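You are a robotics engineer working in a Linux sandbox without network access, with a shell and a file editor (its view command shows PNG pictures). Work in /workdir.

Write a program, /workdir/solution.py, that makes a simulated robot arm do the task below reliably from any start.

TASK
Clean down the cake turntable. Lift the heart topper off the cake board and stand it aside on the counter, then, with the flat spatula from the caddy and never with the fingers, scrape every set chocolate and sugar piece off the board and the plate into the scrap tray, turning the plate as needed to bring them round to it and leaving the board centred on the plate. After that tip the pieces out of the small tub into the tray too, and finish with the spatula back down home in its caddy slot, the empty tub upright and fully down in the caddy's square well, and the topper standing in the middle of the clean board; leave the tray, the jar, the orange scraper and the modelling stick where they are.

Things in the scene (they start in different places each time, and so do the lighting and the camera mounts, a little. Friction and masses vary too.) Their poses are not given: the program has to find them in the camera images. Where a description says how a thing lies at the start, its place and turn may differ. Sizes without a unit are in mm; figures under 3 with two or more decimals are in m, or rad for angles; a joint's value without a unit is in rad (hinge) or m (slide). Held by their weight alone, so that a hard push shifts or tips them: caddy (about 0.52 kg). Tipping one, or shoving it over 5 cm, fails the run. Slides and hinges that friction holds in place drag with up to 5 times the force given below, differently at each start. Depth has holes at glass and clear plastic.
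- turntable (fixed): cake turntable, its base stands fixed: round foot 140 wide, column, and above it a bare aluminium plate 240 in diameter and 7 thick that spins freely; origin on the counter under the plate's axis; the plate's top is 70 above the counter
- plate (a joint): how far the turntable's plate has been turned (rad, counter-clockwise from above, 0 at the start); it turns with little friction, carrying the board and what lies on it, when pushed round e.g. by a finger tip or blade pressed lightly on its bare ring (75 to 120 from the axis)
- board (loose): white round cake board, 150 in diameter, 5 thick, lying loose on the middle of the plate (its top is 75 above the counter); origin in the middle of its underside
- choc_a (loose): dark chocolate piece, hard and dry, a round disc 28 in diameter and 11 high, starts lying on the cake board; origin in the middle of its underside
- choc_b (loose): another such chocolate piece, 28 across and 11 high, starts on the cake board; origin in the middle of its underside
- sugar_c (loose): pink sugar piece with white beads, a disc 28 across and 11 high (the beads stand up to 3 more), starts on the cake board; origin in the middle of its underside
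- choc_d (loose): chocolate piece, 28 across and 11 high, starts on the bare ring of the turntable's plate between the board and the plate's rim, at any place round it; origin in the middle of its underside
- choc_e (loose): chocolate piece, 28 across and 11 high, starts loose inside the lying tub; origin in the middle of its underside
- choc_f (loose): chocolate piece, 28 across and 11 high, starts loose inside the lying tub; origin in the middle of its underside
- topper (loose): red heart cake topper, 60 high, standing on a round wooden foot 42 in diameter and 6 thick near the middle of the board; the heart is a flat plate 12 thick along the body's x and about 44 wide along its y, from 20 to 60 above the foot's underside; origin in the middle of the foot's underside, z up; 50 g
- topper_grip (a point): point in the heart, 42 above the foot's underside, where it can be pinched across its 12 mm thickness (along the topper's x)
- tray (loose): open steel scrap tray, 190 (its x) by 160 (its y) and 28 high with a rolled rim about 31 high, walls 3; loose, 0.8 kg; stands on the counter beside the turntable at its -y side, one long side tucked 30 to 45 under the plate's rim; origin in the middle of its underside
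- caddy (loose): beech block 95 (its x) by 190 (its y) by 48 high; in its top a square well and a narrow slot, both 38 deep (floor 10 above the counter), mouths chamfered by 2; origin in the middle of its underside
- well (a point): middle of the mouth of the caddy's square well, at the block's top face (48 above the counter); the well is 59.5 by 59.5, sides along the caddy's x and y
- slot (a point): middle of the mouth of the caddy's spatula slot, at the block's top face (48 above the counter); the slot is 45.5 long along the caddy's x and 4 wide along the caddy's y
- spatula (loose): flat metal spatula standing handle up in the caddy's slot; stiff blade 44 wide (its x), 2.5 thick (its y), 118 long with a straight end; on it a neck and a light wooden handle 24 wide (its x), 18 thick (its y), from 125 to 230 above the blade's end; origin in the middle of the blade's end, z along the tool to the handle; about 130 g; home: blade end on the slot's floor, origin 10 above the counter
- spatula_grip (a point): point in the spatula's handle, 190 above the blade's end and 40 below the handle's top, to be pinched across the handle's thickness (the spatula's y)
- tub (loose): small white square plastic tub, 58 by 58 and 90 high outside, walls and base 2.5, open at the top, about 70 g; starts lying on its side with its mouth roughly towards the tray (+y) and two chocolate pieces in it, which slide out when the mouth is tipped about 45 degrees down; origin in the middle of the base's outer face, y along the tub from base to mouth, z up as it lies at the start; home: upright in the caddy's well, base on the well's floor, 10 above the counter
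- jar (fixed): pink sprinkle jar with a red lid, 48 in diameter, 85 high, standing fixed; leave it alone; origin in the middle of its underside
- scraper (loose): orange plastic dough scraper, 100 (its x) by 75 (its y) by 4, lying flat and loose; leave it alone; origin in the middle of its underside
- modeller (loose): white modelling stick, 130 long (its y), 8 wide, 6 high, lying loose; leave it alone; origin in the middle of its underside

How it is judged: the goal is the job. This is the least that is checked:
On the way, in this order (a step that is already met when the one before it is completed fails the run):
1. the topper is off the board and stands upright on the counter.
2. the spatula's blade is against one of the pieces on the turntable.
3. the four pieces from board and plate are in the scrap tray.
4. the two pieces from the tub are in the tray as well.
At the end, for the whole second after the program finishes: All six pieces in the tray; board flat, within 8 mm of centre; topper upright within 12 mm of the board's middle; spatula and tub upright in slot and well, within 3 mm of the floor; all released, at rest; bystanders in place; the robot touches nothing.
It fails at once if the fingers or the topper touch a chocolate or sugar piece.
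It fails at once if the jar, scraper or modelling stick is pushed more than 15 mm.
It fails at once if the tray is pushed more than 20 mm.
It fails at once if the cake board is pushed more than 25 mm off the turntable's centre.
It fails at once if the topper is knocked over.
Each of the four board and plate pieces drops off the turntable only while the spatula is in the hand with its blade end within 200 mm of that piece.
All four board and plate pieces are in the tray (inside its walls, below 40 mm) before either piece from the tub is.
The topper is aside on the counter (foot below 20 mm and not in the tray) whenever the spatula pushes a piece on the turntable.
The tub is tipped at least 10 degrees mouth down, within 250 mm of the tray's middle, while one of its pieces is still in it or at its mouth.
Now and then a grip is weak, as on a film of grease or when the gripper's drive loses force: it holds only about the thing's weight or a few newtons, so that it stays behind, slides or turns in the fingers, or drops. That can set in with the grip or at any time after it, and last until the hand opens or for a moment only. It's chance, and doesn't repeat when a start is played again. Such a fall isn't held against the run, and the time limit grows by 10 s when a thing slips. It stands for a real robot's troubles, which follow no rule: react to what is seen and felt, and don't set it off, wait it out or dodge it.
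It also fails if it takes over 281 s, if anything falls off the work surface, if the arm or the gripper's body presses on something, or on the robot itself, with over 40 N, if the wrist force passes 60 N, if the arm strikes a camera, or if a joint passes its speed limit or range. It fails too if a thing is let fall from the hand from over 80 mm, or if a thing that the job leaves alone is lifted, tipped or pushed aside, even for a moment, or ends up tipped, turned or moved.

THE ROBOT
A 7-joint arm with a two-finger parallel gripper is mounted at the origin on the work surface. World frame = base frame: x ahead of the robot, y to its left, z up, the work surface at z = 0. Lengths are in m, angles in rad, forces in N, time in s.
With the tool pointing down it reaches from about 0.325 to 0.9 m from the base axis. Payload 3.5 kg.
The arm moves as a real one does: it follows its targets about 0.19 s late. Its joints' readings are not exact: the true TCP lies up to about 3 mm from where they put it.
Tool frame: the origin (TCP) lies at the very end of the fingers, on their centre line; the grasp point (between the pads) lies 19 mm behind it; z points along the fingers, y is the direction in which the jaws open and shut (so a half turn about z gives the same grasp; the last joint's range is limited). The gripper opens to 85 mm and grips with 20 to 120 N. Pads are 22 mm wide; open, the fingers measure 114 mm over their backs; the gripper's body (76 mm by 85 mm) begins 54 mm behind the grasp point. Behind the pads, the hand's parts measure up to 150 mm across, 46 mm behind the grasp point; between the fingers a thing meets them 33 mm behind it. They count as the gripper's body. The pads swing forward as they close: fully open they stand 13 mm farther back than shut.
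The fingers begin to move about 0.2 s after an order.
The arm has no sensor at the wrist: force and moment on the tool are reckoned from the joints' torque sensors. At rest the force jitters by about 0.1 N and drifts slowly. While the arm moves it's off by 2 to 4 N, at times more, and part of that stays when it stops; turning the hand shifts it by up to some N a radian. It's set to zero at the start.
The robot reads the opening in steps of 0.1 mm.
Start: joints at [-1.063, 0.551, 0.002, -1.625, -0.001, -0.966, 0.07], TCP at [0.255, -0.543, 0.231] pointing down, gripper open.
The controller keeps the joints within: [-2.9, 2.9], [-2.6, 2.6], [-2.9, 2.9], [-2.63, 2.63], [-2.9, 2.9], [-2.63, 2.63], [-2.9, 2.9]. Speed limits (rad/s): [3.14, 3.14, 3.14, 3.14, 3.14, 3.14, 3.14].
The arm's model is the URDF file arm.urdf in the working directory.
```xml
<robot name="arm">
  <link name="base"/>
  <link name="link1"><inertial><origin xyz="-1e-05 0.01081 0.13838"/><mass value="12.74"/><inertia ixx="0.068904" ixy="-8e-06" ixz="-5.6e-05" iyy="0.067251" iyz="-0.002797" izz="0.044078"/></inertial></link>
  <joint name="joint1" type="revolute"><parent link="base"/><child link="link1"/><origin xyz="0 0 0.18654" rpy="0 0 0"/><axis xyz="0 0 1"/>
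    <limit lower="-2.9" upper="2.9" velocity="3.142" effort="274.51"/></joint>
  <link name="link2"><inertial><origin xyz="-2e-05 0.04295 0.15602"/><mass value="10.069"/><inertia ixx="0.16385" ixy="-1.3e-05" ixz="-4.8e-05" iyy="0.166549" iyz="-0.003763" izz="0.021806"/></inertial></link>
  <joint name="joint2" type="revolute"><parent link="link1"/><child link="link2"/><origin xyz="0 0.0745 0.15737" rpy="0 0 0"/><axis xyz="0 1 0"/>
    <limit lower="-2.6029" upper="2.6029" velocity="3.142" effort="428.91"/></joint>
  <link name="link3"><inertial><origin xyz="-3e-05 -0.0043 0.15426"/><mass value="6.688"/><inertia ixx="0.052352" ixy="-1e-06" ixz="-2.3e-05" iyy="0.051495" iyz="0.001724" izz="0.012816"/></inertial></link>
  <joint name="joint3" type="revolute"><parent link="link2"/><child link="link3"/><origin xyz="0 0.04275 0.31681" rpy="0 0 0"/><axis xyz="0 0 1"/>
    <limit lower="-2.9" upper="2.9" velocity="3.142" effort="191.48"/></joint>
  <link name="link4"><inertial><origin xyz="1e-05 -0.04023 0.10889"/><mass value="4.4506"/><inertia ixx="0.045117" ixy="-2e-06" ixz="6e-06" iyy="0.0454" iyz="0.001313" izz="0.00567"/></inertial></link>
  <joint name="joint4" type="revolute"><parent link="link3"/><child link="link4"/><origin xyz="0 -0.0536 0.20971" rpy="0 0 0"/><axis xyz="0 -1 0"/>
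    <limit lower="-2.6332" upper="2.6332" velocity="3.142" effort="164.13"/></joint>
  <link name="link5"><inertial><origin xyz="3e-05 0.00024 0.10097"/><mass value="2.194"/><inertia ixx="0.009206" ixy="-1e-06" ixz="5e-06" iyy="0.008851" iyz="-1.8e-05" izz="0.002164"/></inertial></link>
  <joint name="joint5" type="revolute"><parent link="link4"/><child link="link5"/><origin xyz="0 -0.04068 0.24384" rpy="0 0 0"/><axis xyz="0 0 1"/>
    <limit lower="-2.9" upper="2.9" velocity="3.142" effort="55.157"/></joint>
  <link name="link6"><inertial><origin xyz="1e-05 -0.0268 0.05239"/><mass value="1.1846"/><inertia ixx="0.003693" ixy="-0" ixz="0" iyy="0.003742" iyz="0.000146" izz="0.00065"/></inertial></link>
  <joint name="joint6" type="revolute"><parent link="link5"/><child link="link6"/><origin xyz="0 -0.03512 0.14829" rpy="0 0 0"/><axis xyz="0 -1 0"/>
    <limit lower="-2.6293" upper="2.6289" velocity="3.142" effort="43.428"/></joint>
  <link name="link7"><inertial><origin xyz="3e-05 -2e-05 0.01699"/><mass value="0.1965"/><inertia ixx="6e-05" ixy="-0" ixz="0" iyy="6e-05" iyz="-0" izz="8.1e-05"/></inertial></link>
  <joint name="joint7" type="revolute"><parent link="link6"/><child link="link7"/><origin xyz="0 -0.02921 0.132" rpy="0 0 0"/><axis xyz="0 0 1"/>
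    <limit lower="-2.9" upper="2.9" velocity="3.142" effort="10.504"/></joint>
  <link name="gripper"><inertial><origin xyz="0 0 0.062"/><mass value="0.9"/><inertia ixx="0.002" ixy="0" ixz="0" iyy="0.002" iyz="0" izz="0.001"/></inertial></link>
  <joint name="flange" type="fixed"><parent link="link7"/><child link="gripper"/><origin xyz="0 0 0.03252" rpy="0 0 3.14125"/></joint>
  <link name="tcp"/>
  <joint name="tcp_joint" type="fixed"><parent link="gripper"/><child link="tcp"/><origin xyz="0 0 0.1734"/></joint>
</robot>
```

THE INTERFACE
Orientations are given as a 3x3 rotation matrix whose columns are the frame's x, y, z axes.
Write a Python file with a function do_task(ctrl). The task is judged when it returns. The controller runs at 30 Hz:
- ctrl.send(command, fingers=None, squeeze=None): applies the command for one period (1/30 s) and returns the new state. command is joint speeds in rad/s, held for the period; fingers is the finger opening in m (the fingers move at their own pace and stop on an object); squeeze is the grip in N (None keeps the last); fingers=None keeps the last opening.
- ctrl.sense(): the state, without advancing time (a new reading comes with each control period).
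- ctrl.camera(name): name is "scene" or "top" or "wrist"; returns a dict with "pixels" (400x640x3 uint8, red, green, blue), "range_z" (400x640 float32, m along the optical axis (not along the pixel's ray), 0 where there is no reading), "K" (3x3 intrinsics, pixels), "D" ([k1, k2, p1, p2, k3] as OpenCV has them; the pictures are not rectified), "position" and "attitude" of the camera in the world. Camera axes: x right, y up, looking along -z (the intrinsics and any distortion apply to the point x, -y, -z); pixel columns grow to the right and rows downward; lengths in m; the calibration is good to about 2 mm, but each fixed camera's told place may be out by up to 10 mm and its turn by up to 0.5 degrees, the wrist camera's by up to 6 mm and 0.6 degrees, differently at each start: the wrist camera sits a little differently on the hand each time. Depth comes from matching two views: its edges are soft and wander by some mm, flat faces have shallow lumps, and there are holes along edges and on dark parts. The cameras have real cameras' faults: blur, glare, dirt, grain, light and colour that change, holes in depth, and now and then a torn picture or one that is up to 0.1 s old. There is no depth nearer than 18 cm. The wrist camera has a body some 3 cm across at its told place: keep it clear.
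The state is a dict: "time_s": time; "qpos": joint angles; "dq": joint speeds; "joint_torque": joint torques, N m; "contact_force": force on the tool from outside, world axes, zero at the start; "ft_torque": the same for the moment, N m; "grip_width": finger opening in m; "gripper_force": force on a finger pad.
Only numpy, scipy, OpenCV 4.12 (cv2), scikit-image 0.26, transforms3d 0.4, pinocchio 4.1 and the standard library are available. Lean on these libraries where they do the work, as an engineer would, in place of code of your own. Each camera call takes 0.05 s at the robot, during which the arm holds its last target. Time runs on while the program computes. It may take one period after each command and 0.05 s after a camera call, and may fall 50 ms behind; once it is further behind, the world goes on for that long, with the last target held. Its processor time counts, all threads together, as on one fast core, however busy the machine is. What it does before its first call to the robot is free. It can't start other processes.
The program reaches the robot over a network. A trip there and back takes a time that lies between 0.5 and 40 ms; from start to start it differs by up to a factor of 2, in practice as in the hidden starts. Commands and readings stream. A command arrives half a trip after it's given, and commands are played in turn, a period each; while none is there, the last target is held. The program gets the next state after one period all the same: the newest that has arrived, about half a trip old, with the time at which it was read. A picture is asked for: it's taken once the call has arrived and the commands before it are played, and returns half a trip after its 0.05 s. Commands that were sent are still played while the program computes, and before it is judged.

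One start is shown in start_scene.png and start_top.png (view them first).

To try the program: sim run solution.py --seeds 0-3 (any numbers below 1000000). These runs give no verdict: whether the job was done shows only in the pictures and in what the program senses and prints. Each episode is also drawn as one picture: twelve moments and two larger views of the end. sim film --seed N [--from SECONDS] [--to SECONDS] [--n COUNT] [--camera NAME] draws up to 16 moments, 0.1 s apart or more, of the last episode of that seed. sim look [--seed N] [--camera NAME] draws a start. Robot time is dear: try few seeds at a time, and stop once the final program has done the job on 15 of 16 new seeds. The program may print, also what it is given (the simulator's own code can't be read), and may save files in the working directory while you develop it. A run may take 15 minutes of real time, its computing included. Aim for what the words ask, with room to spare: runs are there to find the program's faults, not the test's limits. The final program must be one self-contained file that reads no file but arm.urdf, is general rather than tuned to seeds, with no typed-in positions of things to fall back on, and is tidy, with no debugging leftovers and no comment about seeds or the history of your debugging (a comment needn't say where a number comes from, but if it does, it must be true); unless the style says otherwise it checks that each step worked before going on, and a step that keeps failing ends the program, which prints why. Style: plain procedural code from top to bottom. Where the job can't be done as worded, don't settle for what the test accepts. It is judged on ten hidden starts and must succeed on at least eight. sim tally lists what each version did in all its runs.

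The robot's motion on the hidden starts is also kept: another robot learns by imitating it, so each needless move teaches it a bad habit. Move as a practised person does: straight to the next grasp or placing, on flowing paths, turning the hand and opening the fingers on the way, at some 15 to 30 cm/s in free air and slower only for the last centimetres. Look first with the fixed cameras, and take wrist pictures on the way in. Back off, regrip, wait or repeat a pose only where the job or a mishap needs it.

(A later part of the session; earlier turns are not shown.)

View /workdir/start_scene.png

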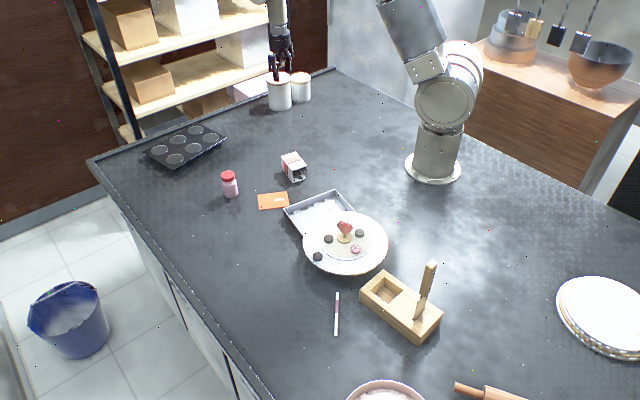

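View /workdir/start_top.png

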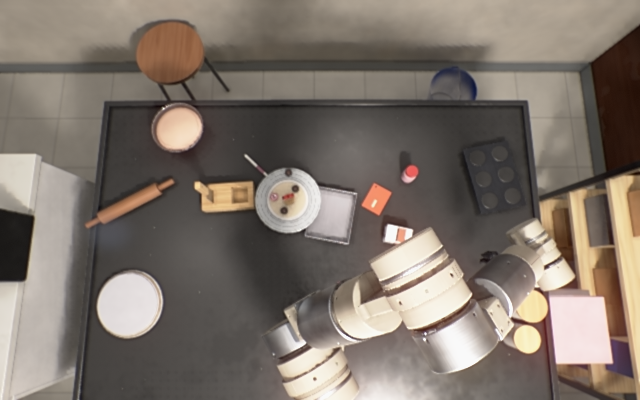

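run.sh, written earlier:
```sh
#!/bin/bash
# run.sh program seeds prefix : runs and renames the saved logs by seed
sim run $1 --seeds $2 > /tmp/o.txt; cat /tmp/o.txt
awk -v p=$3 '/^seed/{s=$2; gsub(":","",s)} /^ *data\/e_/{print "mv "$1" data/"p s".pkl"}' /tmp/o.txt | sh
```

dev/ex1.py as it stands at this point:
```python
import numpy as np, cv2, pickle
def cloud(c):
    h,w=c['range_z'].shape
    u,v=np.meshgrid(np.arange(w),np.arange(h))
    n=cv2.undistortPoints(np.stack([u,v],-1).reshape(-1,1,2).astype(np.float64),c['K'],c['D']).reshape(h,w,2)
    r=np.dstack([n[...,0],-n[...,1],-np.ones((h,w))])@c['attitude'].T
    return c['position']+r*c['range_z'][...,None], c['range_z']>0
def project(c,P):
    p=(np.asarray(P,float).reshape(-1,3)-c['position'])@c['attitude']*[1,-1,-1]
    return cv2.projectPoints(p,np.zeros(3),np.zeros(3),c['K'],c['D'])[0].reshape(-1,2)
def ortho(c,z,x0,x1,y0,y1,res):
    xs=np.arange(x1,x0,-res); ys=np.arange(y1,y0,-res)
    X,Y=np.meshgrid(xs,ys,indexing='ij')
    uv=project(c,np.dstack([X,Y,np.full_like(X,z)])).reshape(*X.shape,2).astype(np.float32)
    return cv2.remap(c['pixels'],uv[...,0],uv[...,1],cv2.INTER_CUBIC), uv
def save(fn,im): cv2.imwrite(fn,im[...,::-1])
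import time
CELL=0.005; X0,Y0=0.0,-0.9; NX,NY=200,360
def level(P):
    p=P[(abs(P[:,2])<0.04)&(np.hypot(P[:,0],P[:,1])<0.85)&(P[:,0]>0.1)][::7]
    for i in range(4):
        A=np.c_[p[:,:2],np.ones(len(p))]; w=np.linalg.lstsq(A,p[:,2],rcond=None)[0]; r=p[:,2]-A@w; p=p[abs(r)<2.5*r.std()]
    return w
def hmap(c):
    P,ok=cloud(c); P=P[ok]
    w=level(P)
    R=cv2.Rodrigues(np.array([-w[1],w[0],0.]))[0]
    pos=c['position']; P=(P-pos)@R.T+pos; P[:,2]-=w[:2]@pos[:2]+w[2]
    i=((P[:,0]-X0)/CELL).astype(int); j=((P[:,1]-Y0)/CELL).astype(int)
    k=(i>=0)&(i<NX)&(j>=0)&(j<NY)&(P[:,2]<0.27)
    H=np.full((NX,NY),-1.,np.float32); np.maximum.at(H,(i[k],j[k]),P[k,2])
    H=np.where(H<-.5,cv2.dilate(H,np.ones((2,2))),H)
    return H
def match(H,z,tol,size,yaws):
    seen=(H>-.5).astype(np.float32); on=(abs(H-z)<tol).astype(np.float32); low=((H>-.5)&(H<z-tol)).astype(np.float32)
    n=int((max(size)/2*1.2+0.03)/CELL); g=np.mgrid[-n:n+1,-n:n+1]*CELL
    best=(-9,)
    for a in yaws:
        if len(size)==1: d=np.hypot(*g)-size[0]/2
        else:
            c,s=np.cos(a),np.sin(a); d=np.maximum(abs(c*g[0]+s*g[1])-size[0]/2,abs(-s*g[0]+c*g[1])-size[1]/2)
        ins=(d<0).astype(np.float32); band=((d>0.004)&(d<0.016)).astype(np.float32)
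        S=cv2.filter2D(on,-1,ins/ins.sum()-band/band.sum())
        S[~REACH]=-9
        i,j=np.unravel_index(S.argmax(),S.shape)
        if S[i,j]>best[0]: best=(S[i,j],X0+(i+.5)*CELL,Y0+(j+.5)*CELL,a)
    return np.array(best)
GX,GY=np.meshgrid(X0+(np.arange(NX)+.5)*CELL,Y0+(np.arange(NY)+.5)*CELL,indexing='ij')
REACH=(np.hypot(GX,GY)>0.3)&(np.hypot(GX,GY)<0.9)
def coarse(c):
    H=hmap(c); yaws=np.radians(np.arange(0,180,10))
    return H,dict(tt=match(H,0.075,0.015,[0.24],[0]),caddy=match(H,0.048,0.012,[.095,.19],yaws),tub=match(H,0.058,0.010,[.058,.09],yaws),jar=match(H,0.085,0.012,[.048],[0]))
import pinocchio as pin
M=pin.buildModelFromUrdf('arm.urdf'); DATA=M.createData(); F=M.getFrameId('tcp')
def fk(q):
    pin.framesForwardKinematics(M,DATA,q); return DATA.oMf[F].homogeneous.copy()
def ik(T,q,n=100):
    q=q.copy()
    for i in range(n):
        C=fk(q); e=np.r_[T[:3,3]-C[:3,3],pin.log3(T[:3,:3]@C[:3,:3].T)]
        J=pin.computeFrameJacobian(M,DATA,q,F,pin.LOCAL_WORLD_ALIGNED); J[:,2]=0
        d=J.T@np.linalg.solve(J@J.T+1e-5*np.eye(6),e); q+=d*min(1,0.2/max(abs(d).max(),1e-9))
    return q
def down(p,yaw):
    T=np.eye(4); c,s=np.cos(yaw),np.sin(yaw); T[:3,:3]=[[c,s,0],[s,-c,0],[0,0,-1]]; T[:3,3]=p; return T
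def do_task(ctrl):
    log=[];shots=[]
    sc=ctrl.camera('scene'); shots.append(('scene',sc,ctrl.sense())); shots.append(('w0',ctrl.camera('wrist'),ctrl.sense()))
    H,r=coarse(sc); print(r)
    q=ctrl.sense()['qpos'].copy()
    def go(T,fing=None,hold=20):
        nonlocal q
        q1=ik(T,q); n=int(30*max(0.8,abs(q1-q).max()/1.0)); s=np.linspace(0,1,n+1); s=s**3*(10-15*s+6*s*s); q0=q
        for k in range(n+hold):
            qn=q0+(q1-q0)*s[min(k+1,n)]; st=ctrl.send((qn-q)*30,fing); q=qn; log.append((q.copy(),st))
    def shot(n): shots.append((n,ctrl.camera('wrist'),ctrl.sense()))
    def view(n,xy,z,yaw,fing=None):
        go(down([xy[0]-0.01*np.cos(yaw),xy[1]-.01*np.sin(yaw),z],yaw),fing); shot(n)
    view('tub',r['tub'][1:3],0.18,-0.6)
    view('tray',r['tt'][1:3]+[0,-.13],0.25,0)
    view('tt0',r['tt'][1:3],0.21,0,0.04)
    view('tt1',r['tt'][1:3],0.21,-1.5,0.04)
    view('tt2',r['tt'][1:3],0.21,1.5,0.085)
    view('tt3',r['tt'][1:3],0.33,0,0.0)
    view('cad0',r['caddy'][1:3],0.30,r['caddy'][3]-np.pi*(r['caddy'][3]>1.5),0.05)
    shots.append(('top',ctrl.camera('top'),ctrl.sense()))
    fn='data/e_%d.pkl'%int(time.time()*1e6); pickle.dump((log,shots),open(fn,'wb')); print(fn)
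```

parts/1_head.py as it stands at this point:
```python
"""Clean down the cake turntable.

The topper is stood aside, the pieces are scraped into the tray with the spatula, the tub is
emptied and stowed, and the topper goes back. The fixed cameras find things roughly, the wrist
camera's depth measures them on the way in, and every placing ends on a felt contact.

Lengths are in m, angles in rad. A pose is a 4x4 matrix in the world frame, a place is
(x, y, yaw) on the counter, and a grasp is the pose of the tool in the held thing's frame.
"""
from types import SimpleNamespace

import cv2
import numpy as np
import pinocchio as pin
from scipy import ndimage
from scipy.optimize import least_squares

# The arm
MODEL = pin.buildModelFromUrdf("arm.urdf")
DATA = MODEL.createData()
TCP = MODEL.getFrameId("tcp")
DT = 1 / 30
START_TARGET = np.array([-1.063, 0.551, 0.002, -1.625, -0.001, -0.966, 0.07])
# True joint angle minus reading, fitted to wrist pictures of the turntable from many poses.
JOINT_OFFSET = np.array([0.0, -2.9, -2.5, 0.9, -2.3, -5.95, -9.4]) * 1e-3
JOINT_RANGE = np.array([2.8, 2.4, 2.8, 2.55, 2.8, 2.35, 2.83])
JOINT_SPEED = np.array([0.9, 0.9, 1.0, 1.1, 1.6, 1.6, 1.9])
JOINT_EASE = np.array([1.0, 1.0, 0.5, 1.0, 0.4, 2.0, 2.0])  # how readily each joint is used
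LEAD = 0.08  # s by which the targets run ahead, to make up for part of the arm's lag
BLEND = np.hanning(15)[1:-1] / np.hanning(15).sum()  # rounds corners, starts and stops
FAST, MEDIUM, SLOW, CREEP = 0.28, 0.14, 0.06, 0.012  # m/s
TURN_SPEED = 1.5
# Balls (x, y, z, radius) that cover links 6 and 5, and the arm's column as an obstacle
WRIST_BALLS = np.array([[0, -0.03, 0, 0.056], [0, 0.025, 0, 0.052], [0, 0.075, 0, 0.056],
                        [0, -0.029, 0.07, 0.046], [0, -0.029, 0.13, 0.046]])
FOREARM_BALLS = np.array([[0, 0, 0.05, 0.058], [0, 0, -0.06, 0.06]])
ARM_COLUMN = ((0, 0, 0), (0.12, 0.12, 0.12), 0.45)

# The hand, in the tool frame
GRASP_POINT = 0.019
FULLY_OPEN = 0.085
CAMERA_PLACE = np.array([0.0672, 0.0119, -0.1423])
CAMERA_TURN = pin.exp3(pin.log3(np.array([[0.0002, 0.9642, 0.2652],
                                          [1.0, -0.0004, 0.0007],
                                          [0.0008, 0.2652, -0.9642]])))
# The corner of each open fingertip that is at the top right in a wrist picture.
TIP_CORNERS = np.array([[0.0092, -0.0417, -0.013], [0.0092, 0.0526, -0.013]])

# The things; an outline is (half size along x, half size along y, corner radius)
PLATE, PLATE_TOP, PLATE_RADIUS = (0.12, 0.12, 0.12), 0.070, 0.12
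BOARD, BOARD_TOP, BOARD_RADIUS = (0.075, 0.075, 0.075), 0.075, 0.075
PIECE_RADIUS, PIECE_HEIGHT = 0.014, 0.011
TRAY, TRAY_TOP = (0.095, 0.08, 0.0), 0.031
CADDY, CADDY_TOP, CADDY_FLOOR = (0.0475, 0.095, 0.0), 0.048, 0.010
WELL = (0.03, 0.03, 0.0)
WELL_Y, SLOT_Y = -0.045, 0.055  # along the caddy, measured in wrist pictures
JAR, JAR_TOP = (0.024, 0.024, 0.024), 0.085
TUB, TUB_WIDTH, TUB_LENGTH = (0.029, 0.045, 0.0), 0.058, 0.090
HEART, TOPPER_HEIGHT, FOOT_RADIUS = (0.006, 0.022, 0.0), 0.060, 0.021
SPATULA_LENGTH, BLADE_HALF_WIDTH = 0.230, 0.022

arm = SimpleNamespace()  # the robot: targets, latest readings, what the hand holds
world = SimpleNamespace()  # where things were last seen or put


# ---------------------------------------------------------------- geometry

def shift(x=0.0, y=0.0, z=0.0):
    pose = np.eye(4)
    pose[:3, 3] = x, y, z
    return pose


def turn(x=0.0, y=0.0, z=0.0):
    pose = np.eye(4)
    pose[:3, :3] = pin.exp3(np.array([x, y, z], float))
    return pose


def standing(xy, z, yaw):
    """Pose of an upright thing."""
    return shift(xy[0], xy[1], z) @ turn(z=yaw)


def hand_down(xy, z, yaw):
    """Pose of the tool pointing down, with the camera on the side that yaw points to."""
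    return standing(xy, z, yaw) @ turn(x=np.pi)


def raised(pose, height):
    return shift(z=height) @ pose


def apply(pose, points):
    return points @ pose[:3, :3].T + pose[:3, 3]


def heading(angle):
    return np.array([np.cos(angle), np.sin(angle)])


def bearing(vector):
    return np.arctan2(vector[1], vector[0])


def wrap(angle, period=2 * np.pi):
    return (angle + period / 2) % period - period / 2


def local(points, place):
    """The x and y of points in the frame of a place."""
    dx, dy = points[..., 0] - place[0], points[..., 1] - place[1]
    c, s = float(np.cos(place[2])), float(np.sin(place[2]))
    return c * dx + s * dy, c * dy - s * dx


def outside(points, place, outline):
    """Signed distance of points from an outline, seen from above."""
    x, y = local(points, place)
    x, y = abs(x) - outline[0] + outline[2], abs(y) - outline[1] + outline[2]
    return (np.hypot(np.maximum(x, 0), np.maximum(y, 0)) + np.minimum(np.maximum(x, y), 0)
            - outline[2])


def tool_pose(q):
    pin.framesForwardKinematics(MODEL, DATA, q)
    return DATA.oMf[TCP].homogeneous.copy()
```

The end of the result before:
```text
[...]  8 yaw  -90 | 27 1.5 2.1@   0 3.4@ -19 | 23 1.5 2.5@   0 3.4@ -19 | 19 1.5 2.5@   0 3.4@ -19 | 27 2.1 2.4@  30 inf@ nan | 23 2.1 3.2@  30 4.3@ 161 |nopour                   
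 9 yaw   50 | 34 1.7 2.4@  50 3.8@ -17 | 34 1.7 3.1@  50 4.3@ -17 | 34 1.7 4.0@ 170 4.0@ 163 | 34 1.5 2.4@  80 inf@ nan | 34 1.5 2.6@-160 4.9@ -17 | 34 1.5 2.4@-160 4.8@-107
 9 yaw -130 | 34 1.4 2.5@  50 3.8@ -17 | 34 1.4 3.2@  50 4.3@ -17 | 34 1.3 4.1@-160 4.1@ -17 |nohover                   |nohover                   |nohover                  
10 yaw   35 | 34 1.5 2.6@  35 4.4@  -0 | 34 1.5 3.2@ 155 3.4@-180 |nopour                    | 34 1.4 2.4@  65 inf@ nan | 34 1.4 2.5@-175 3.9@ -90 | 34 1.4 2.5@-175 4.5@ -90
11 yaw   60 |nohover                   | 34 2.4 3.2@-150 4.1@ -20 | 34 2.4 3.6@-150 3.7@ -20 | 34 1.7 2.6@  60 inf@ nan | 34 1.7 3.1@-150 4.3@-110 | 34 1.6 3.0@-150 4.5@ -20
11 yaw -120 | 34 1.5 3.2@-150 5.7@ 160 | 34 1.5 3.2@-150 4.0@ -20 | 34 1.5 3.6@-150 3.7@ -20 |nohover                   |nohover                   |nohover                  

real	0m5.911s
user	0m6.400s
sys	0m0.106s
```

```bash
cd /workdir; cat > parts/2b_exec.py <<'E'

# ---------------------------------------------------------------- moving the arm

class Mishap(Exception):
    """A step went wrong in a way that is worth another try."""


def step(q):
    """Send one period's joint target and read the robot."""
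    target = q + LEAD * (q - arm.q) / DT
    arm.state = arm.ctrl.send((target - arm.sent) / DT, fingers=arm.fingers, squeeze=arm.squeeze)
    arm.q, arm.sent = q, target
    arm.forces = arm.forces[-15:] + [arm.state["contact_force"]]


def pause(seconds):
    for _ in range(round(seconds / DT)):
        step(arm.q)


def measured_joints():
    return arm.state["qpos"] + JOINT_OFFSET


def held_pose():
    return tool_pose(measured_joints()) @ np.linalg.inv(arm.grasp)


def force_change():
    """The force on the tool against that of a moment ago, which takes out the reading's drift."""
    return arm.forces[-1] - np.median(arm.forces[:-4], axis=0)


def halt(q):
    """Put the target at q at once, without the lead."""
    arm.q = arm.sent + np.clip(q - arm.sent, -0.06, 0.06)
    step(arm.q)


def brake(speed):
    for share in np.linspace(0.85, 0, 7):
        step(arm.q + share * speed)
    pause(0.2)


def play(path, touch_below=None, adjust=None):
    """Follow a path. With touch_below, stop and return True once the held thing, lower than
    that, lands on something. adjust may alter each target."""
    if path is None:
        raise Mishap("the arm can't reach where it has to go")
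    times = np.arange(1 - len(BLEND), path.times[-1] / DT + len(BLEND)) * DT
    targets = np.array([np.convolve(np.interp(times, path.times, joint), BLEND, "valid")
                        for joint in path.joints.T]).T
    for q in targets[1:]:
        q = adjust(q) if adjust else q
        speed = q - arm.q
        step(q)
        force = force_change()
        if touch_below and held_pose()[2, 3] < touch_below and force[2] > TOUCH_FORCE:
            halt(measured_joints())
            return True
        if np.linalg.norm(force) > BUMP_FORCE:
            halt(measured_joints())
            pause(0.2)
            raise Mishap("the hand bumped into something")
        if arm.held and arm.state["grip_width"] < arm.held_width - 0.005:
            name, arm.held = arm.held, None
            brake(speed)
            raise Mishap(f"the {name} slipped out of the fingers")
    return False


def move(*waypoints):
    """Take the held thing, or the empty hand, through (pose, speed) waypoints in one flow."""
    play(plan(waypoints, arm.grasp))


def look(*waypoints):
    """Move, and take a wrist picture as the arm comes to rest."""
    move(*waypoints)
    pause(0.15)
    return wrist_view()


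def set_down(pose, *waypoints, touch_below=0.02):
    """Lower the held thing, after the waypoints, until it lands; how far above pose it did."""
    path = plan([*waypoints, (raised(pose, 0.004), SLOW), (raised(pose, -0.012), CREEP)], arm.grasp)
    if not play(path, pose[2, 3] + touch_below):
        raise Mishap(f"the {arm.held} didn't land where it should")
    return held_pose()[2, 3] - pose[2, 3]


def grip(name, pose, width, squeeze):
    """Close the fingers on a thing that is at pose."""
    arm.fingers, arm.squeeze = 0.0, squeeze
    pause(0.25)
    for _ in range(40):
        before = arm.state["grip_width"]
        pause(DT)
        if before - arm.state["grip_width"] < 0.0003 and before < width + 0.004:
            break
    if abs(arm.state["grip_width"] - width) > 0.004:
        raise Mishap(f"the fingers didn't close on the {name}")
    pause(0.1)
    tool = tool_pose(measured_joints())
    inside = np.linalg.inv(tool) @ pose  # the pads centre the thing and square it up
    inside[:3, :3] = np.linalg.inv(tool_pose(arm.q))[:3, :3] @ pose[:3, :3]
    inside[1, 3] = 0.0
    arm.held, arm.held_width, arm.grasp = name, arm.state["grip_width"], np.linalg.inv(inside)


def release(opening):
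    """Open the fingers and wait until they have let go."""
    free = min(arm.state["grip_width"] + 0.006, opening - 0.001)
    arm.held, arm.grasp, arm.fingers = None, np.eye(4), opening
    for _ in range(30):
        pause(DT)
        if arm.state["grip_width"] > free:
            return
    raise RuntimeError("the fingers don't open")

E
cat > parts/4_find.py <<'E'

# ---------------------------------------------------------------- finding the things

def note(name, place, outline, height):
    """Remember where a thing stands, so that paths keep clear of it."""
    world.obstacles[name] = (np.array(place[:3], float), outline, height)


def counter_map(view):
    heights, cells = height_map(view, (0.4, 0.0), 0.75, 0.005)
    radius = np.hypot(cells[..., 0], cells[..., 1])
    free = (radius > 0.3) & (radius < 0.9)
    for place, outline, _ in obstacles_except("tub"):
        free &= outside(cells, place, outline) > 0.01
    return heights, cells, free


def find_on_counter(name, maps, outline, top, band, allowed=True):
    """Rough place of a flat top face, from the map that shows it best."""
    found = [best_match(abs(heights - top) < band, cells, outline, free & allowed)
             for heights, cells, free in maps]
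    place, score = max(found, key=lambda match: match[1])
    if score < 0.35:
        raise Mishap(f"the {name} is nowhere to be seen")
    return place


def find_tray(view):
    """The tray's place, from its rim beside the plate."""
    heights, cells = height_map(view, world.plate, 0.34, 0.004)
    distance = np.hypot(*local(cells, world.plate))
    place, score = best_match((heights > 0.018) & (heights < 0.036), cells, TRAY,
                              abs(distance - 0.165) < 0.03, rim=True)
    rim = view.points[::2, ::2][(view.z[::2, ::2] > 0.022) & (view.z[::2, ::2] < 0.034)]
    rim = rim[(abs(outside(rim, place, TRAY)) < 0.012) & (outside(rim, world.plate, PLATE) > 0.02)]
    if score < 0.2 or len(rim) < 60:
        raise Mishap("the tray is not seen beside the turntable")
    return fit_outline(rim.astype(float), place, TRAY)[0]


def find_heart(view, guess, floor):
    """Place of the topper if it stands upright on a floor near a guess, else None."""
    points = view.points[(view.z > floor + 0.048) & (view.z < floor + 0.066)]
    points = points[np.hypot(*(points[:, :2] - guess[:2]).T) < 0.055]
    if len(points) < 80 or np.percentile(points[:, 2], 90) < floor + 0.055:
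        return None
    yaw = bearing(np.linalg.eigh(np.cov(points[:, :2].T))[1][:, 0])
    low, high = np.percentile(local(points, (0, 0, yaw)), [3, 97], axis=1)
    if not (high[0] - low[0] < 0.02 and 0.028 < high[1] - low[1] < 0.052):
        return None
    x, y = (low + high) / 2
    return np.r_[x * heading(yaw) + y * heading(yaw + np.pi / 2), yaw]


def discs(on, off, cells):
    """Centres of the piece-sized discs among the cells that are on."""
    cell = cells[1, 0, 0] - cells[0, 0, 0]
    n = round(PIECE_RADIUS / cell)
    disc = (np.hypot(*np.mgrid[-n:n + 1, -n:n + 1]) < n).astype(np.float32)
    evidence, centres = on - 0.5 * off, []
    while True:
        score = cv2.filter2D(evidence.astype(np.float32), -1, disc / disc.sum(),
                             borderType=cv2.BORDER_CONSTANT)
        if score.max() < 0.3:
            return centres
        centres.append(cells[np.unravel_index(score.argmax(), score.shape)])
        evidence[np.hypot(*(cells - centres[-1]).transpose(2, 0, 1)) < PIECE_RADIUS + 0.003] = -0.5


def update_pieces(view):
    """Bring the list of pieces on the turntable up to date; hidden ones stay as they were."""
    heights, cells = height_map(view, world.plate, 0.14, 0.002, ceiling=0.094)
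    above = heights - np.where(outside(cells, world.board, BOARD) < 0, BOARD_TOP, PLATE_TOP)
    on, off = above > 0.007, above < 0.007
    seen = discs(on, off, cells)
    for piece in world.pieces:
        spot = np.hypot(*(cells - piece).transpose(2, 0, 1)) < PIECE_RADIUS
        if (spot.any() and off[spot].mean() < 0.4
                and all(np.linalg.norm(piece - other) > 0.024 for other in seen)):
            seen.append(piece)
    world.pieces = seen


def mouth_evidence(view, place):
    """Positive if the lying tub's mouth is towards the place's +y: the label is nearer the base,
    and only at the mouth can the floor inside be seen."""
    x, y = local(view.points, place)
    top = (abs(view.z - TUB_WIDTH) < 0.012) & (abs(x) < 0.018) & (abs(abs(y) - 0.017) < 0.007)
    blue = [view.colours[top & (side * y > 0), 2] for side in (1, -1)]
    label = 0.0
    if min(map(len, blue)) > 5:
        label = (blue[0].mean() - blue[1].mean()) / (blue[0].mean() + blue[1].mean() + 1)
    inside = (view.z < 0.035) & (abs(x) < 0.02) & (abs(y) < 0.036)
    return label + 0.3 * np.sign(y[inside]).sum() / (inside.sum() + 40)


def lying_tub(place, evidence):
    yaw = place[2] + (0 if evidence > 0 else np.pi)
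    return standing(place, TUB_WIDTH / 2, yaw) @ shift(y=-TUB_LENGTH / 2)


def note_clutter(heights, cells):
    """Keep clear of whatever else stands on the counter, too."""
    tall = (heights > 0.025) & (np.hypot(cells[..., 0], cells[..., 1]) > 0.2)
    for place, outline, _ in world.obstacles.values():
        tall &= outside(cells, place, outline) > 0.035
    labels, count = ndimage.label(ndimage.binary_opening(tall, np.ones((3, 3))))
    for label in range(1, count + 1):
        blob = labels == label
        centre, size, angle = cv2.minAreaRect((cells[blob] * 1e3).astype(np.float32))
        height = np.percentile(heights[blob], 95)
        if height < 0.2:  # taller is the arm itself
            note(f"clutter {label}", np.r_[np.array(centre) / 1e3, np.radians(angle)],
                 (size[0] / 2e3 + 0.005, size[1] / 2e3 + 0.005, 0.0), height)


def marks_on_counter(view, cells):
    """Cells where a fixed view shows an edge in colour, as flat things on the counter make."""
    flat = np.dstack([cells, np.zeros(cells.shape[:2])])
    seen = apply(np.linalg.inv(view.camera), flat).reshape(-1, 3) * [1, -1, -1]
    pixels = cv2.projectPoints(seen, np.zeros(3), np.zeros(3), view.K, view.D)[0]
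    colours = cv2.GaussianBlur(view.colours.astype(np.float32), (0, 0), 1.3)
    edges = abs(colours - cv2.medianBlur(view.colours, 15)).max(axis=2)
    pixels = pixels.reshape(*cells.shape).astype(np.float32)
    marks = cv2.remap(edges, pixels, None, cv2.INTER_LINEAR, borderValue=255)
    colours = cv2.remap(colours, pixels, None, cv2.INTER_LINEAR)
    orange = colours[..., 0] - colours[..., 2]
    return (marks > 14) | (orange > np.median(orange) + 25)


def parking_spot(wrist, fixed):
    """A bare spot for the topper near the turntable, out of the way of the other steps."""
    heights, cells = height_map(wrist, world.plate, 0.36, 0.005)
    taken = ndimage.binary_opening(heights > 0.003, np.ones((2, 2)))
    for view in fixed:
        taken |= marks_on_counter(view, cells) & ~(heights < 0.003)
    room = 0.005 * ndimage.distance_transform_edt(~taken)
    for place, outline, height in world.obstacles.values():
        room = np.minimum(room, outside(cells, place, outline) - (0.035 if height > 0.04 else 0.0))
    reach = np.hypot(cells[..., 0], cells[..., 1])
    beside_well = abs(local(cells, world.caddy)[1] - WELL_Y)
    cost = (np.hypot(*local(cells, world.plate)) + 0.3 * np.hypot(*local(cells, world.caddy))
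            + 10 * np.maximum(0.06 - room, 0) + 3 * np.maximum(0.13 - beside_well, 0))
    cost[(room < 0.035) | (reach < 0.37) | (reach > 0.82)] = np.inf
    if cost.min() == np.inf:
        raise RuntimeError("there is no free spot on the counter for the topper")
    return cells[np.unravel_index(cost.argmin(), cost.shape)]

E
cat > parts/5_task.py <<'E'

# ---------------------------------------------------------------- first look

def start(ctrl):
    arm.ctrl, arm.state, arm.rays = ctrl, ctrl.sense(), {}
    arm.q = arm.sent = START_TARGET + JOINT_OFFSET
    arm.forces = [arm.state["contact_force"]] * 16
    arm.fingers, arm.squeeze, arm.held, arm.grasp = FULLY_OPEN, 40.0, None, np.eye(4)
    world.obstacles, world.camera_shift, world.pieces = {}, {}, []
    for _ in range(4):
        if calibrate_wrist_camera([ctrl.camera("wrist"), ctrl.camera("wrist")]):
            return
    raise RuntimeError("the fingertips are not where the wrist camera should see them")


def survey():
    """Find everything with the fixed cameras, then measure the turntable from above."""
    world.obstacles, world.camera_shift = {}, {}
    views = {name: fixed_view(name) for name in ("scene", "top")}
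    maps = {name: counter_map(view) for name, view in views.items()}
    plates = {name: find_on_counter("turntable", [maps[name]], PLATE, BOARD_TOP, 0.015)
              for name in views}
    over = hand_down(plates["scene"][:2] - (0.02, 0.0), 0.27, 0.0)
    wrist = look((over, FAST))
    world.plate = measure(wrist, plates["scene"], PLATE, 0.0725, 0.007)
    world.board = measure(wrist, plates["scene"], BOARD, 0.0805, 0.008)
    if world.plate is None or world.board is None:
        raise Mishap("the turntable with its board is not seen from above")
    world.tray = find_tray(wrist)
    note("turntable", world.plate, PLATE, BOARD_TOP)
    note("tray", world.tray, TRAY, TRAY_TOP)
    for name, view in views.items():
        world.camera_shift[name] = correction = (world.plate - plates[name])[:2]
        view.points[..., :2] += correction
        view.camera[:2, 3] += correction

    heights, cells, free = counter_map(views["scene"])
    handle_near = ndimage.maximum_filter(heights > 0.15, 41)
    caddy = find_on_counter("caddy", [(heights, cells, free)], CADDY, CADDY_TOP, 0.012, handle_near)
    handle = cells[(heights > 0.15) & (outside(cells, caddy, CADDY) < 0.01)]
    caddy[2] += 0 if np.median(local(handle, caddy)[1]) > 0 else np.pi
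    note_caddy(caddy)
    maps = [counter_map(view) for view in views.values()]
    note("jar", find_on_counter("jar", maps, JAR, JAR_TOP, 0.012), JAR, JAR_TOP)
    note("tub", find_on_counter("tub", maps[:1], TUB, TUB_WIDTH, 0.01), TUB, TUB_WIDTH)
    note_clutter(heights, cells)
    world.parking = parking_spot(wrist, views.values())
    world.topper, world.view = (world.board, BOARD_TOP), wrist
    update_pieces(wrist)


def note_caddy(place):
    world.caddy = place
    note("caddy", place, CADDY, CADDY_TOP)
    note("spatula", np.r_[spatula_home()[:2, 3], place[2]], (BLADE_HALF_WIDTH, 0.012, 0.0),
         CADDY_FLOOR + SPATULA_LENGTH)


def measure_caddy(view):
    place = measure(view, world.caddy, CADDY, CADDY_TOP)
    if place is None:
        raise Mishap("the caddy is not seen from above")
    place[2] = world.caddy[2] + wrap(place[2] - world.caddy[2], np.pi)
    note_caddy(place)


def easy_yaw(xy, yaw):
    """Of the two hand yaws that make the same pinch, the one nearer to the hand's yaw now."""
    now = bearing(tool_pose(arm.q)[:3, 0])
    middle = now + 0.4 * wrap(bearing(xy) - now)
    return middle + wrap(yaw - middle, np.pi)


# ---------------------------------------------------------------- the topper

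TOPPER_PINCH = 0.046  # height of the grasp point over the foot's underside


def pick_topper():
    guess, floor = world.topper
    arm.fingers = 0.04
    if world.view is None:
        tool = tool_pose(arm.q)
        over = hand_down(guess, floor + 0.16, easy_yaw(guess, guess[2] + np.pi / 2))
        world.view = look(*route(over))
    place, world.view = find_heart(world.view, guess, floor), None
    if place is None:
        raise Mishap("the topper is not standing where it was")
    world.topper = (place, floor)
    hand = hand_down(place, floor + TOPPER_PINCH - GRASP_POINT, easy_yaw(place, place[2] + np.pi / 2))
    move((raised(hand, 0.06), FAST), (raised(hand, 0.015), MEDIUM), (hand, SLOW))
    grip("topper", standing(place, floor, place[2]), 0.012, 40.0)


def put_topper(xy, floor):
    """Carry the topper over and stand it on a floor."""
    now = tool_pose(arm.q) @ np.linalg.inv(arm.grasp)
    yaw = bearing(now[:3, 0])
    goal = standing(xy, floor, yaw)
    set_down(goal, (standing(now[:2, 3], 0.125, yaw), 0.2), (standing(xy, 0.125, yaw), FAST),
             (raised(goal, 0.02), 0.2))
    world.topper = (np.r_[xy[:2], yaw], floor)
    note("topper", world.topper[0], (0.023, 0.023, 0.023), floor + TOPPER_HEIGHT)
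    release(0.04)


def route(goal, height=0.0):
    """Waypoints that take the empty hand up from where it is and over things to a goal."""
    tool = tool_pose(arm.q)
    line = np.linspace(tool[:2, 3], goal[:2, 3], 12)
    clear = max([0.0] + [top + 0.035 for place, outline, top in world.obstacles.values()
                         if outside(line, place, outline).min() < 0.07])
    return [(raised(tool, max(clear - tool[2, 3], 0.0)), 0.22),
            (raised(goal, max(clear - goal[2, 3], 0.0)), FAST), (goal, FAST)]


def stand_topper_aside():
    pick_topper()
    put_topper(world.parking, 0.0)


def put_topper_back():
    pick_topper()
    put_topper(world.board, BOARD_TOP)


# ---------------------------------------------------------------- the spatula

SPATULA_PINCH = 0.187  # height of the fingertips over the blade's end
BLADE_GAP = 0.0025  # between the blade's end and what it scrapes
BLADE_TRAVEL = 0.112  # height of the blade's end between strokes
RING = 0.098  # radius at which the blade turns the plate
PRESS_FORCE = 5.0


def spatula_home():
    return standing(world.caddy, CADDY_FLOOR, world.caddy[2]) @ shift(y=SLOT_Y)


def pick_spatula():
    arm.fingers = 0.05
    home = spatula_home()
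    yaw = bearing(home[:2, 3]) + wrap(world.caddy[2] - bearing(home[:2, 3]), np.pi)
    measure_caddy(look(*route(hand_down(home[:2, 3], 0.29, yaw))))
    home = spatula_home()
    hand = hand_down(home[:2, 3], CADDY_FLOOR + SPATULA_PINCH,
                     yaw + wrap(world.caddy[2] - yaw, np.pi))
    move((raised(hand, 0.06), MEDIUM), (raised(hand, 0.015), MEDIUM), (hand, SLOW))
    pause(0.1)
    grip("spatula", standing(home[:2, 3], CADDY_FLOOR, bearing(hand[:3, 0])), 0.018, 50.0)


def blade(xy, z, along):
    """Pose of the upright spatula with a face of its blade square to a direction."""
    return standing(xy, z, along + np.pi / 2)


def lifted_blade():
    now = tool_pose(arm.q) @ np.linalg.inv(arm.grasp)
    return raised(now, max(BLADE_TRAVEL - now[2, 3], 0.0))


def blade_distance(points, xy, along):
    return outside(np.asarray(points), (xy[0], xy[1], along), (0.00125, BLADE_HALF_WIDTH, 0.0))


def best_stroke(piece):
    """Direction in which one straight stroke takes a piece into the tray, or None."""
    offset = piece - world.plate[:2]
    others = np.array([other for other in world.pieces if other is not piece]).reshape(-1, 2)
    best, best_cost = None, np.inf
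    for along in bearing(world.tray[:2] - world.plate[:2]) + np.radians(np.arange(-40, 41, 5)):
        ahead, aside = offset @ heading(along), offset @ heading(along + np.pi / 2)
        on_ring = outside(piece, world.board, BOARD) > -0.004
        if abs(aside) > 0.06 or (on_ring and ahead < 0):
            continue
        length = np.sqrt(PLATE_RADIUS ** 2 - aside ** 2) - ahead
        margin = -outside(piece + (length + 0.01) * heading(along), world.tray, TRAY)
        swept = (*(piece + (length / 2 - 0.012) * heading(along)), along)
        room = outside(others, swept, (length / 2 + 0.012, BLADE_HALF_WIDTH, 0.0)).min(initial=1.0)
        cost = abs(aside) + 3 * max(0.045 - margin, 0) + 10 * max(0.02 - room, 0)
        if margin > 0.032 and room > 0.012 and cost < best_cost:
            best, best_cost = along, cost
    return best


def behind(piece, along):
    return piece - (PIECE_RADIUS + 0.008) * heading(along)


def stroke(piece, along):
    """Push a piece off the rim, the blade dropping to the plate once it has left the board."""
    first = behind(piece, along)
    line = first + np.arange(0, 0.25, 0.002)[:, None] * heading(along)
    on_plate = outside(line + PIECE_RADIUS * heading(along), world.plate, PLATE) < 0.012
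    line = line[:max(on_plate.sum(), 2)]
    over_board = [blade_distance(world.board[:2], xy, along) < BOARD_RADIUS + 0.004 for xy in line]
    high, low = BOARD_TOP + BLADE_GAP + world.blade_lift, PLATE_TOP + BLADE_GAP + world.blade_lift
    height = high if any(over_board) else low
    waypoints = [(blade(first, BLADE_TRAVEL - 0.008, along), MEDIUM), (blade(first, height, along), 0.08)]
    if any(over_board):
        edge = np.flatnonzero(over_board)[-1]
        waypoints += [(blade(line[min(edge + 2, len(line) - 1)], high, along), 0.09),
                      (blade(line[min(edge + 6, len(line) - 1)], low, along), 0.08)]
    return waypoints + [(blade(line[-1], low, along), 0.08), (blade(line[-1], BLADE_TRAVEL, along), MEDIUM)]


def turn_plate(piece):
    """Press the blade on the bare ring and turn the plate until a piece is at the tray."""
    centre = world.plate[:2]
    to_tray = bearing(world.tray[:2] - centre)
    angle = wrap(to_tray - bearing(piece - centre))
    angle -= np.sign(angle) * min(0.15, abs(angle) / 3)

    def on_ring(at, z, flip):
        return blade(centre + RING * heading(at), z, at + flip)

    options = []
    for first in np.radians(np.arange(0, 360, 15)):
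        if blade_distance(world.pieces, centre + RING * heading(first), first).min() < 0.024:
            continue
        for flip in (0, np.pi):
            yaws = [wrap(first + flip + np.pi / 2 + share * angle - bearing(centre))
                    for share in np.linspace(0, 1, 9)]
            if max(map(abs, yaws)) < 2.5:
                way = (np.linalg.norm(centre + RING * heading(first) - lifted_blade()[:2, 3])
                       + RING * np.linalg.norm(heading(first + angle) - heading(to_tray)))
                options.append((way / FAST + (abs(yaws[0]) + abs(yaws[-1])) / TURN_SPEED, first, flip))
    if not options:
        raise RuntimeError("there is no room on the ring to turn the plate by")
    _, first, flip = min(options)
    down = on_ring(first, PLATE_TOP, flip)
    world.blade_lift = set_down(down, (lifted_blade(), MEDIUM), (on_ring(first, BLADE_TRAVEL, flip), FAST),
                                (raised(down, 0.015), MEDIUM))
    free = np.median(arm.forces[:-5], axis=0)[2]
    arc = [(on_ring(at, PLATE_TOP + world.blade_lift, flip), 0.11)
           for at in first + np.linspace(0, angle, int(abs(angle) / 0.1) + 2)]
    press = SimpleNamespace(depth=0.0)

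    def keep_pressing(q):
        press.depth = np.clip(press.depth + 8e-6 * (PRESS_FORCE + free - arm.forces[-1][2]), -0.003, 0.003)
        return track(q, raised(tool_pose(q), -press.depth), 0.0)

    play(plan(arc, arm.grasp), adjust=keep_pressing)
    spin = turn(z=angle)[:2, :2]
    world.pieces = [centre + spin @ (other - centre) for other in world.pieces]
    world.board = np.r_[centre + spin @ (world.board[:2] - centre), 0.0]


def scrape():
    """Clear board and plate, looking again from behind each piece on the way down to it."""
    world.blade_lift = 0.0
    to_tray = bearing(world.tray[:2] - world.plate[:2])
    beside = world.plate[:2] - 0.11 * heading(to_tray) - 0.03 * heading(to_tray + np.pi / 2)
    update_pieces(look((raised(lifted_blade(), 0.02), 0.2), (blade(beside, BLADE_TRAVEL + 0.02, to_tray), FAST)))
    seen, pending = True, []
    for _ in range(24):
        if not world.pieces and seen:
            return
        if not world.pieces:
            update_pieces(look(*pending))
            seen, pending = True, []
            continue
        world.pieces.sort(key=lambda piece: -piece @ heading(to_tray))
        strokes = [best_stroke(piece) for piece in world.pieces]
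        stranded = [piece for piece, along in zip(world.pieces, strokes)
                    if along is None and outside(piece, world.board, BOARD) > -0.004]
        ready = [k for k, along in enumerate(strokes) if along is not None]
        if not ready or (stranded and len(stranded) == sum(
                outside(piece, world.board, BOARD) > -0.004 for piece in world.pieces)):
            if pending:
                move(*pending)
            turn_plate((stranded + world.pieces)[0])
            seen, pending = False, []
        elif seen and np.linalg.norm(lifted_blade()[:2, 3] - behind(world.pieces[ready[0]], strokes[ready[0]])) < 0.04:
            pending = stroke(world.pieces.pop(ready[0]), strokes[ready[0]])
            seen = False
            world.pushed = True
        else:
            over = blade(behind(world.pieces[ready[0]], strokes[ready[0]]), BLADE_TRAVEL - 0.005, strokes[ready[0]])
            update_pieces(look(*(pending or [(lifted_blade(), MEDIUM)]), (over, 0.22)))
            seen, pending = True, []
    raise RuntimeError("the pieces don't come off the turntable")


def put_spatula_back():
    now = lifted_blade()
    home = spatula_home()
    yaw = bearing(now[:3, 0])
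    home = standing(home[:2, 3], CADDY_FLOOR, yaw + wrap(world.caddy[2] - yaw, np.pi))
    depth = CADDY_TOP - CADDY_FLOOR
    short = set_down(home, (now, MEDIUM), (raised(home, BLADE_TRAVEL - CADDY_FLOOR), FAST),
                     (raised(home, depth + 0.012), MEDIUM), (raised(home, depth - 0.006), 0.025),
                     touch_below=depth + 0.015)
    if short > 0.003:
        raise Mishap("the spatula didn't go into its slot")
    release(0.05)


def clean_turntable():
    pick_spatula()
    scrape()
    put_spatula_back()


# ---------------------------------------------------------------- the tub
E
cat > parts/6_tub.py <<'E'


def hover_over_tub(tub, grasp):
    return raised(tub @ grasp, 0.11)


def choose_tub_grasp(tub, approach):
    """The grasp with which the whole of picking, pouring and stowing is cheapest."""
    best, best_price = None, np.inf
    for lean, camera_side in [(lean, side) for side in (1, -1) for lean in np.radians([10, 17, 25])]:
        grasp = tub_grasp(lean, camera_side)
        over = plan(approach(hover_over_tub(tub, grasp)))
        down = over and plan([(tub @ grasp, MEDIUM)], start=over.joints[-1])
        cost = price(down, hand_balls(TUB_OPENING), obstacles_except("tub"))
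        if cost >= best_price:
            continue
        pour, pour_price = plan_pour(over.joints[-1], grasp)
        if pour is None:
            continue
        stow, _, stow_price = plan_stow(pour.joints[-1], grasp)
        total = cost + over.times[-1] + pour_price + stow_price
        if total < best_price:
            best, best_price = grasp, total
            if cost + pour_price + stow_price < down.times[-1] + pour.times[-1] + stow.times[-1] + 3:
                break
    if best is None:
        raise RuntimeError("no grasp of the tub lets the arm both empty and stow it")
    return best


def pick_tub():
    views = [fixed_view(name) for name in ("scene", "top")]
    maps = [counter_map(view) for view in views]
    near = outside(maps[0][1], world.obstacles["tub"][0], TUB) < 0.02
    found = [best_match(abs(heights - TUB_WIDTH) < 0.011, cells, TUB, near) for heights, cells, _ in maps]
    place = max(found, key=lambda match: match[1])[0]
    evidence = sum(mouth_evidence(view, at) * np.cos(at[2] - place[2])
                   for view, (at, score) in zip(views, found) if score > 0.4)
    tub = lying_tub(place, evidence)
    arm.fingers = TUB_OPENING
    view = look(*route(hover_over_tub(tub, choose_tub_grasp(tub, route))))
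    place = measure(view, place, TUB, TUB_WIDTH)
    if place is None:
        raise Mishap("the tub is not seen from above")
    jar = measure(view, world.obstacles["jar"][0], JAR, JAR_TOP)
    if jar is not None:
        note("jar", jar, JAR, JAR_TOP)
    tub = lying_tub(place, mouth_evidence(view, place))
    hand = tub @ choose_tub_grasp(tub, lambda over: [(over, FAST)])
    move((raised(hand, 0.07), 0.2), (raised(hand, 0.015), MEDIUM), (hand, SLOW))
    pause(0.1)
    grip("tub", tub, TUB_WIDTH, 50.0)


def empty_and_stow_tub():
    pick_tub()
    lift = plan([(raised(tool_pose(arm.q), 0.11), 0.2)])
    pour, _ = plan_pour(lift.joints[-1], arm.grasp)
    play(pour and joined(lift, pour))
    pause(0.5)
    stow, home, _ = plan_stow(arm.q, arm.grasp)
    play(stow)
    depth = CADDY_TOP - CADDY_FLOOR
    short = set_down(home, (raised(home, depth - 0.006), 0.025), touch_below=depth + 0.02)
    if short > 0.003:
        raise Mishap("the tub didn't go into the well")
    release(TUB_OPENING)
    note("tub", np.r_[home[:2, 3], world.caddy[2]], (0.029, 0.029, 0.0), CADDY_FLOOR + TUB_LENGTH)
    tool = tool_pose(arm.q)
    out = plan([(raised(tool @ shift(z=-0.02), 0.05), MEDIUM), (raised(tool @ shift(z=-0.05), 0.16), FAST)])
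    guess, floor = world.topper
    over = hand_down(guess, floor + 0.16, bearing(guess) + wrap(guess[2] + np.pi / 2 - bearing(guess), np.pi))
    goal = plan([(over, FAST)], start=START_TARGET).joints[-1]
    arm.fingers = TUB_OPENING
    play(joined(out, swing(out.joints[-1], goal)))
    pause(0.15)
    world.view = wrist_view()


def finish():
    move((raised(tool_pose(arm.q), 0.14), 0.2))


def do_task(ctrl):
    try:
        start(ctrl)
        for task in (survey, stand_topper_aside, clean_turntable, empty_and_stow_tub, put_topper_back, finish):
            print(f"{arm.state['time_s']:.1f} {task.__name__}")
            task()
    except (Mishap, RuntimeError) as reason:
        print(f"Stopped: {reason}.")
E
sed -i 's/^TURN_SPEED = 1.5$/TURN_SPEED = 1.5\nTOUCH_FORCE, BUMP_FORCE = 3.5, 18.0/' parts/1_head.py
cat > dev/logwrap.py <<'E'


_task = do_task
def do_task(ctrl):
    import pickle, time, traceback, sys
    log, shots = [], []
    def send(c, fingers=None, squeeze=None):
        s = ctrl.send(c, fingers=fingers, squeeze=squeeze)
        f = sys._getframe(1); names = []
        while f: names.append(f.f_code.co_name); f = f.f_back
        log.append((arm.q, s, arm.held, arm.grasp, names[1:6], fingers)); return s
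    def camera(n):
        p = ctrl.camera(n); shots.append((n, p, arm.state, arm.held, arm.grasp, dict(vars(world), view=None, obstacles=dict(getattr(world, 'obstacles', {}))), sys._getframe(2).f_code.co_name+'<'+sys._getframe(3).f_code.co_name)); return p
    try:
        _task(SimpleNamespace(send=send, camera=camera, sense=ctrl.sense))
    except Exception:
        traceback.print_exc(file=sys.stdout)
    fn = 'data/e_%d.pkl' % int(time.time() * 1e6)
    pickle.dump((log, shots, arm.mount), open(fn, 'wb')); print(fn)
E
cat > dev/build.sh <<'E'
cd /workdir; cat parts/1_head.py parts/2_move.py parts/2b_exec.py parts/3_see.py parts/4_find.py parts/5_task.py parts/tubplan.py parts/6_tub.py > solution.py; cat solution.py dev/logwrap.py > dev/logged.py
E
sh dev/build.sh; dev/run.sh dev/logged.py 2 r
```

```text
seed 2: ran (9.86 s, 0.41 s of it while the program computed)
  peaks (forces smoothed over 0.04 s; joint_speed as a share of its limit): {'wrist_N': 33.23, 'joint_speed': 0.2}
  printed:
    0.0 survey
    3.0 stand_topper_aside
    8.3 clean_turntable
    Stopped: the hand bumped into something.
    data/e_1799221196339953.pkl
seed 2 drawn, picture: /workdir/pics/film_21_2.png
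1 run
```

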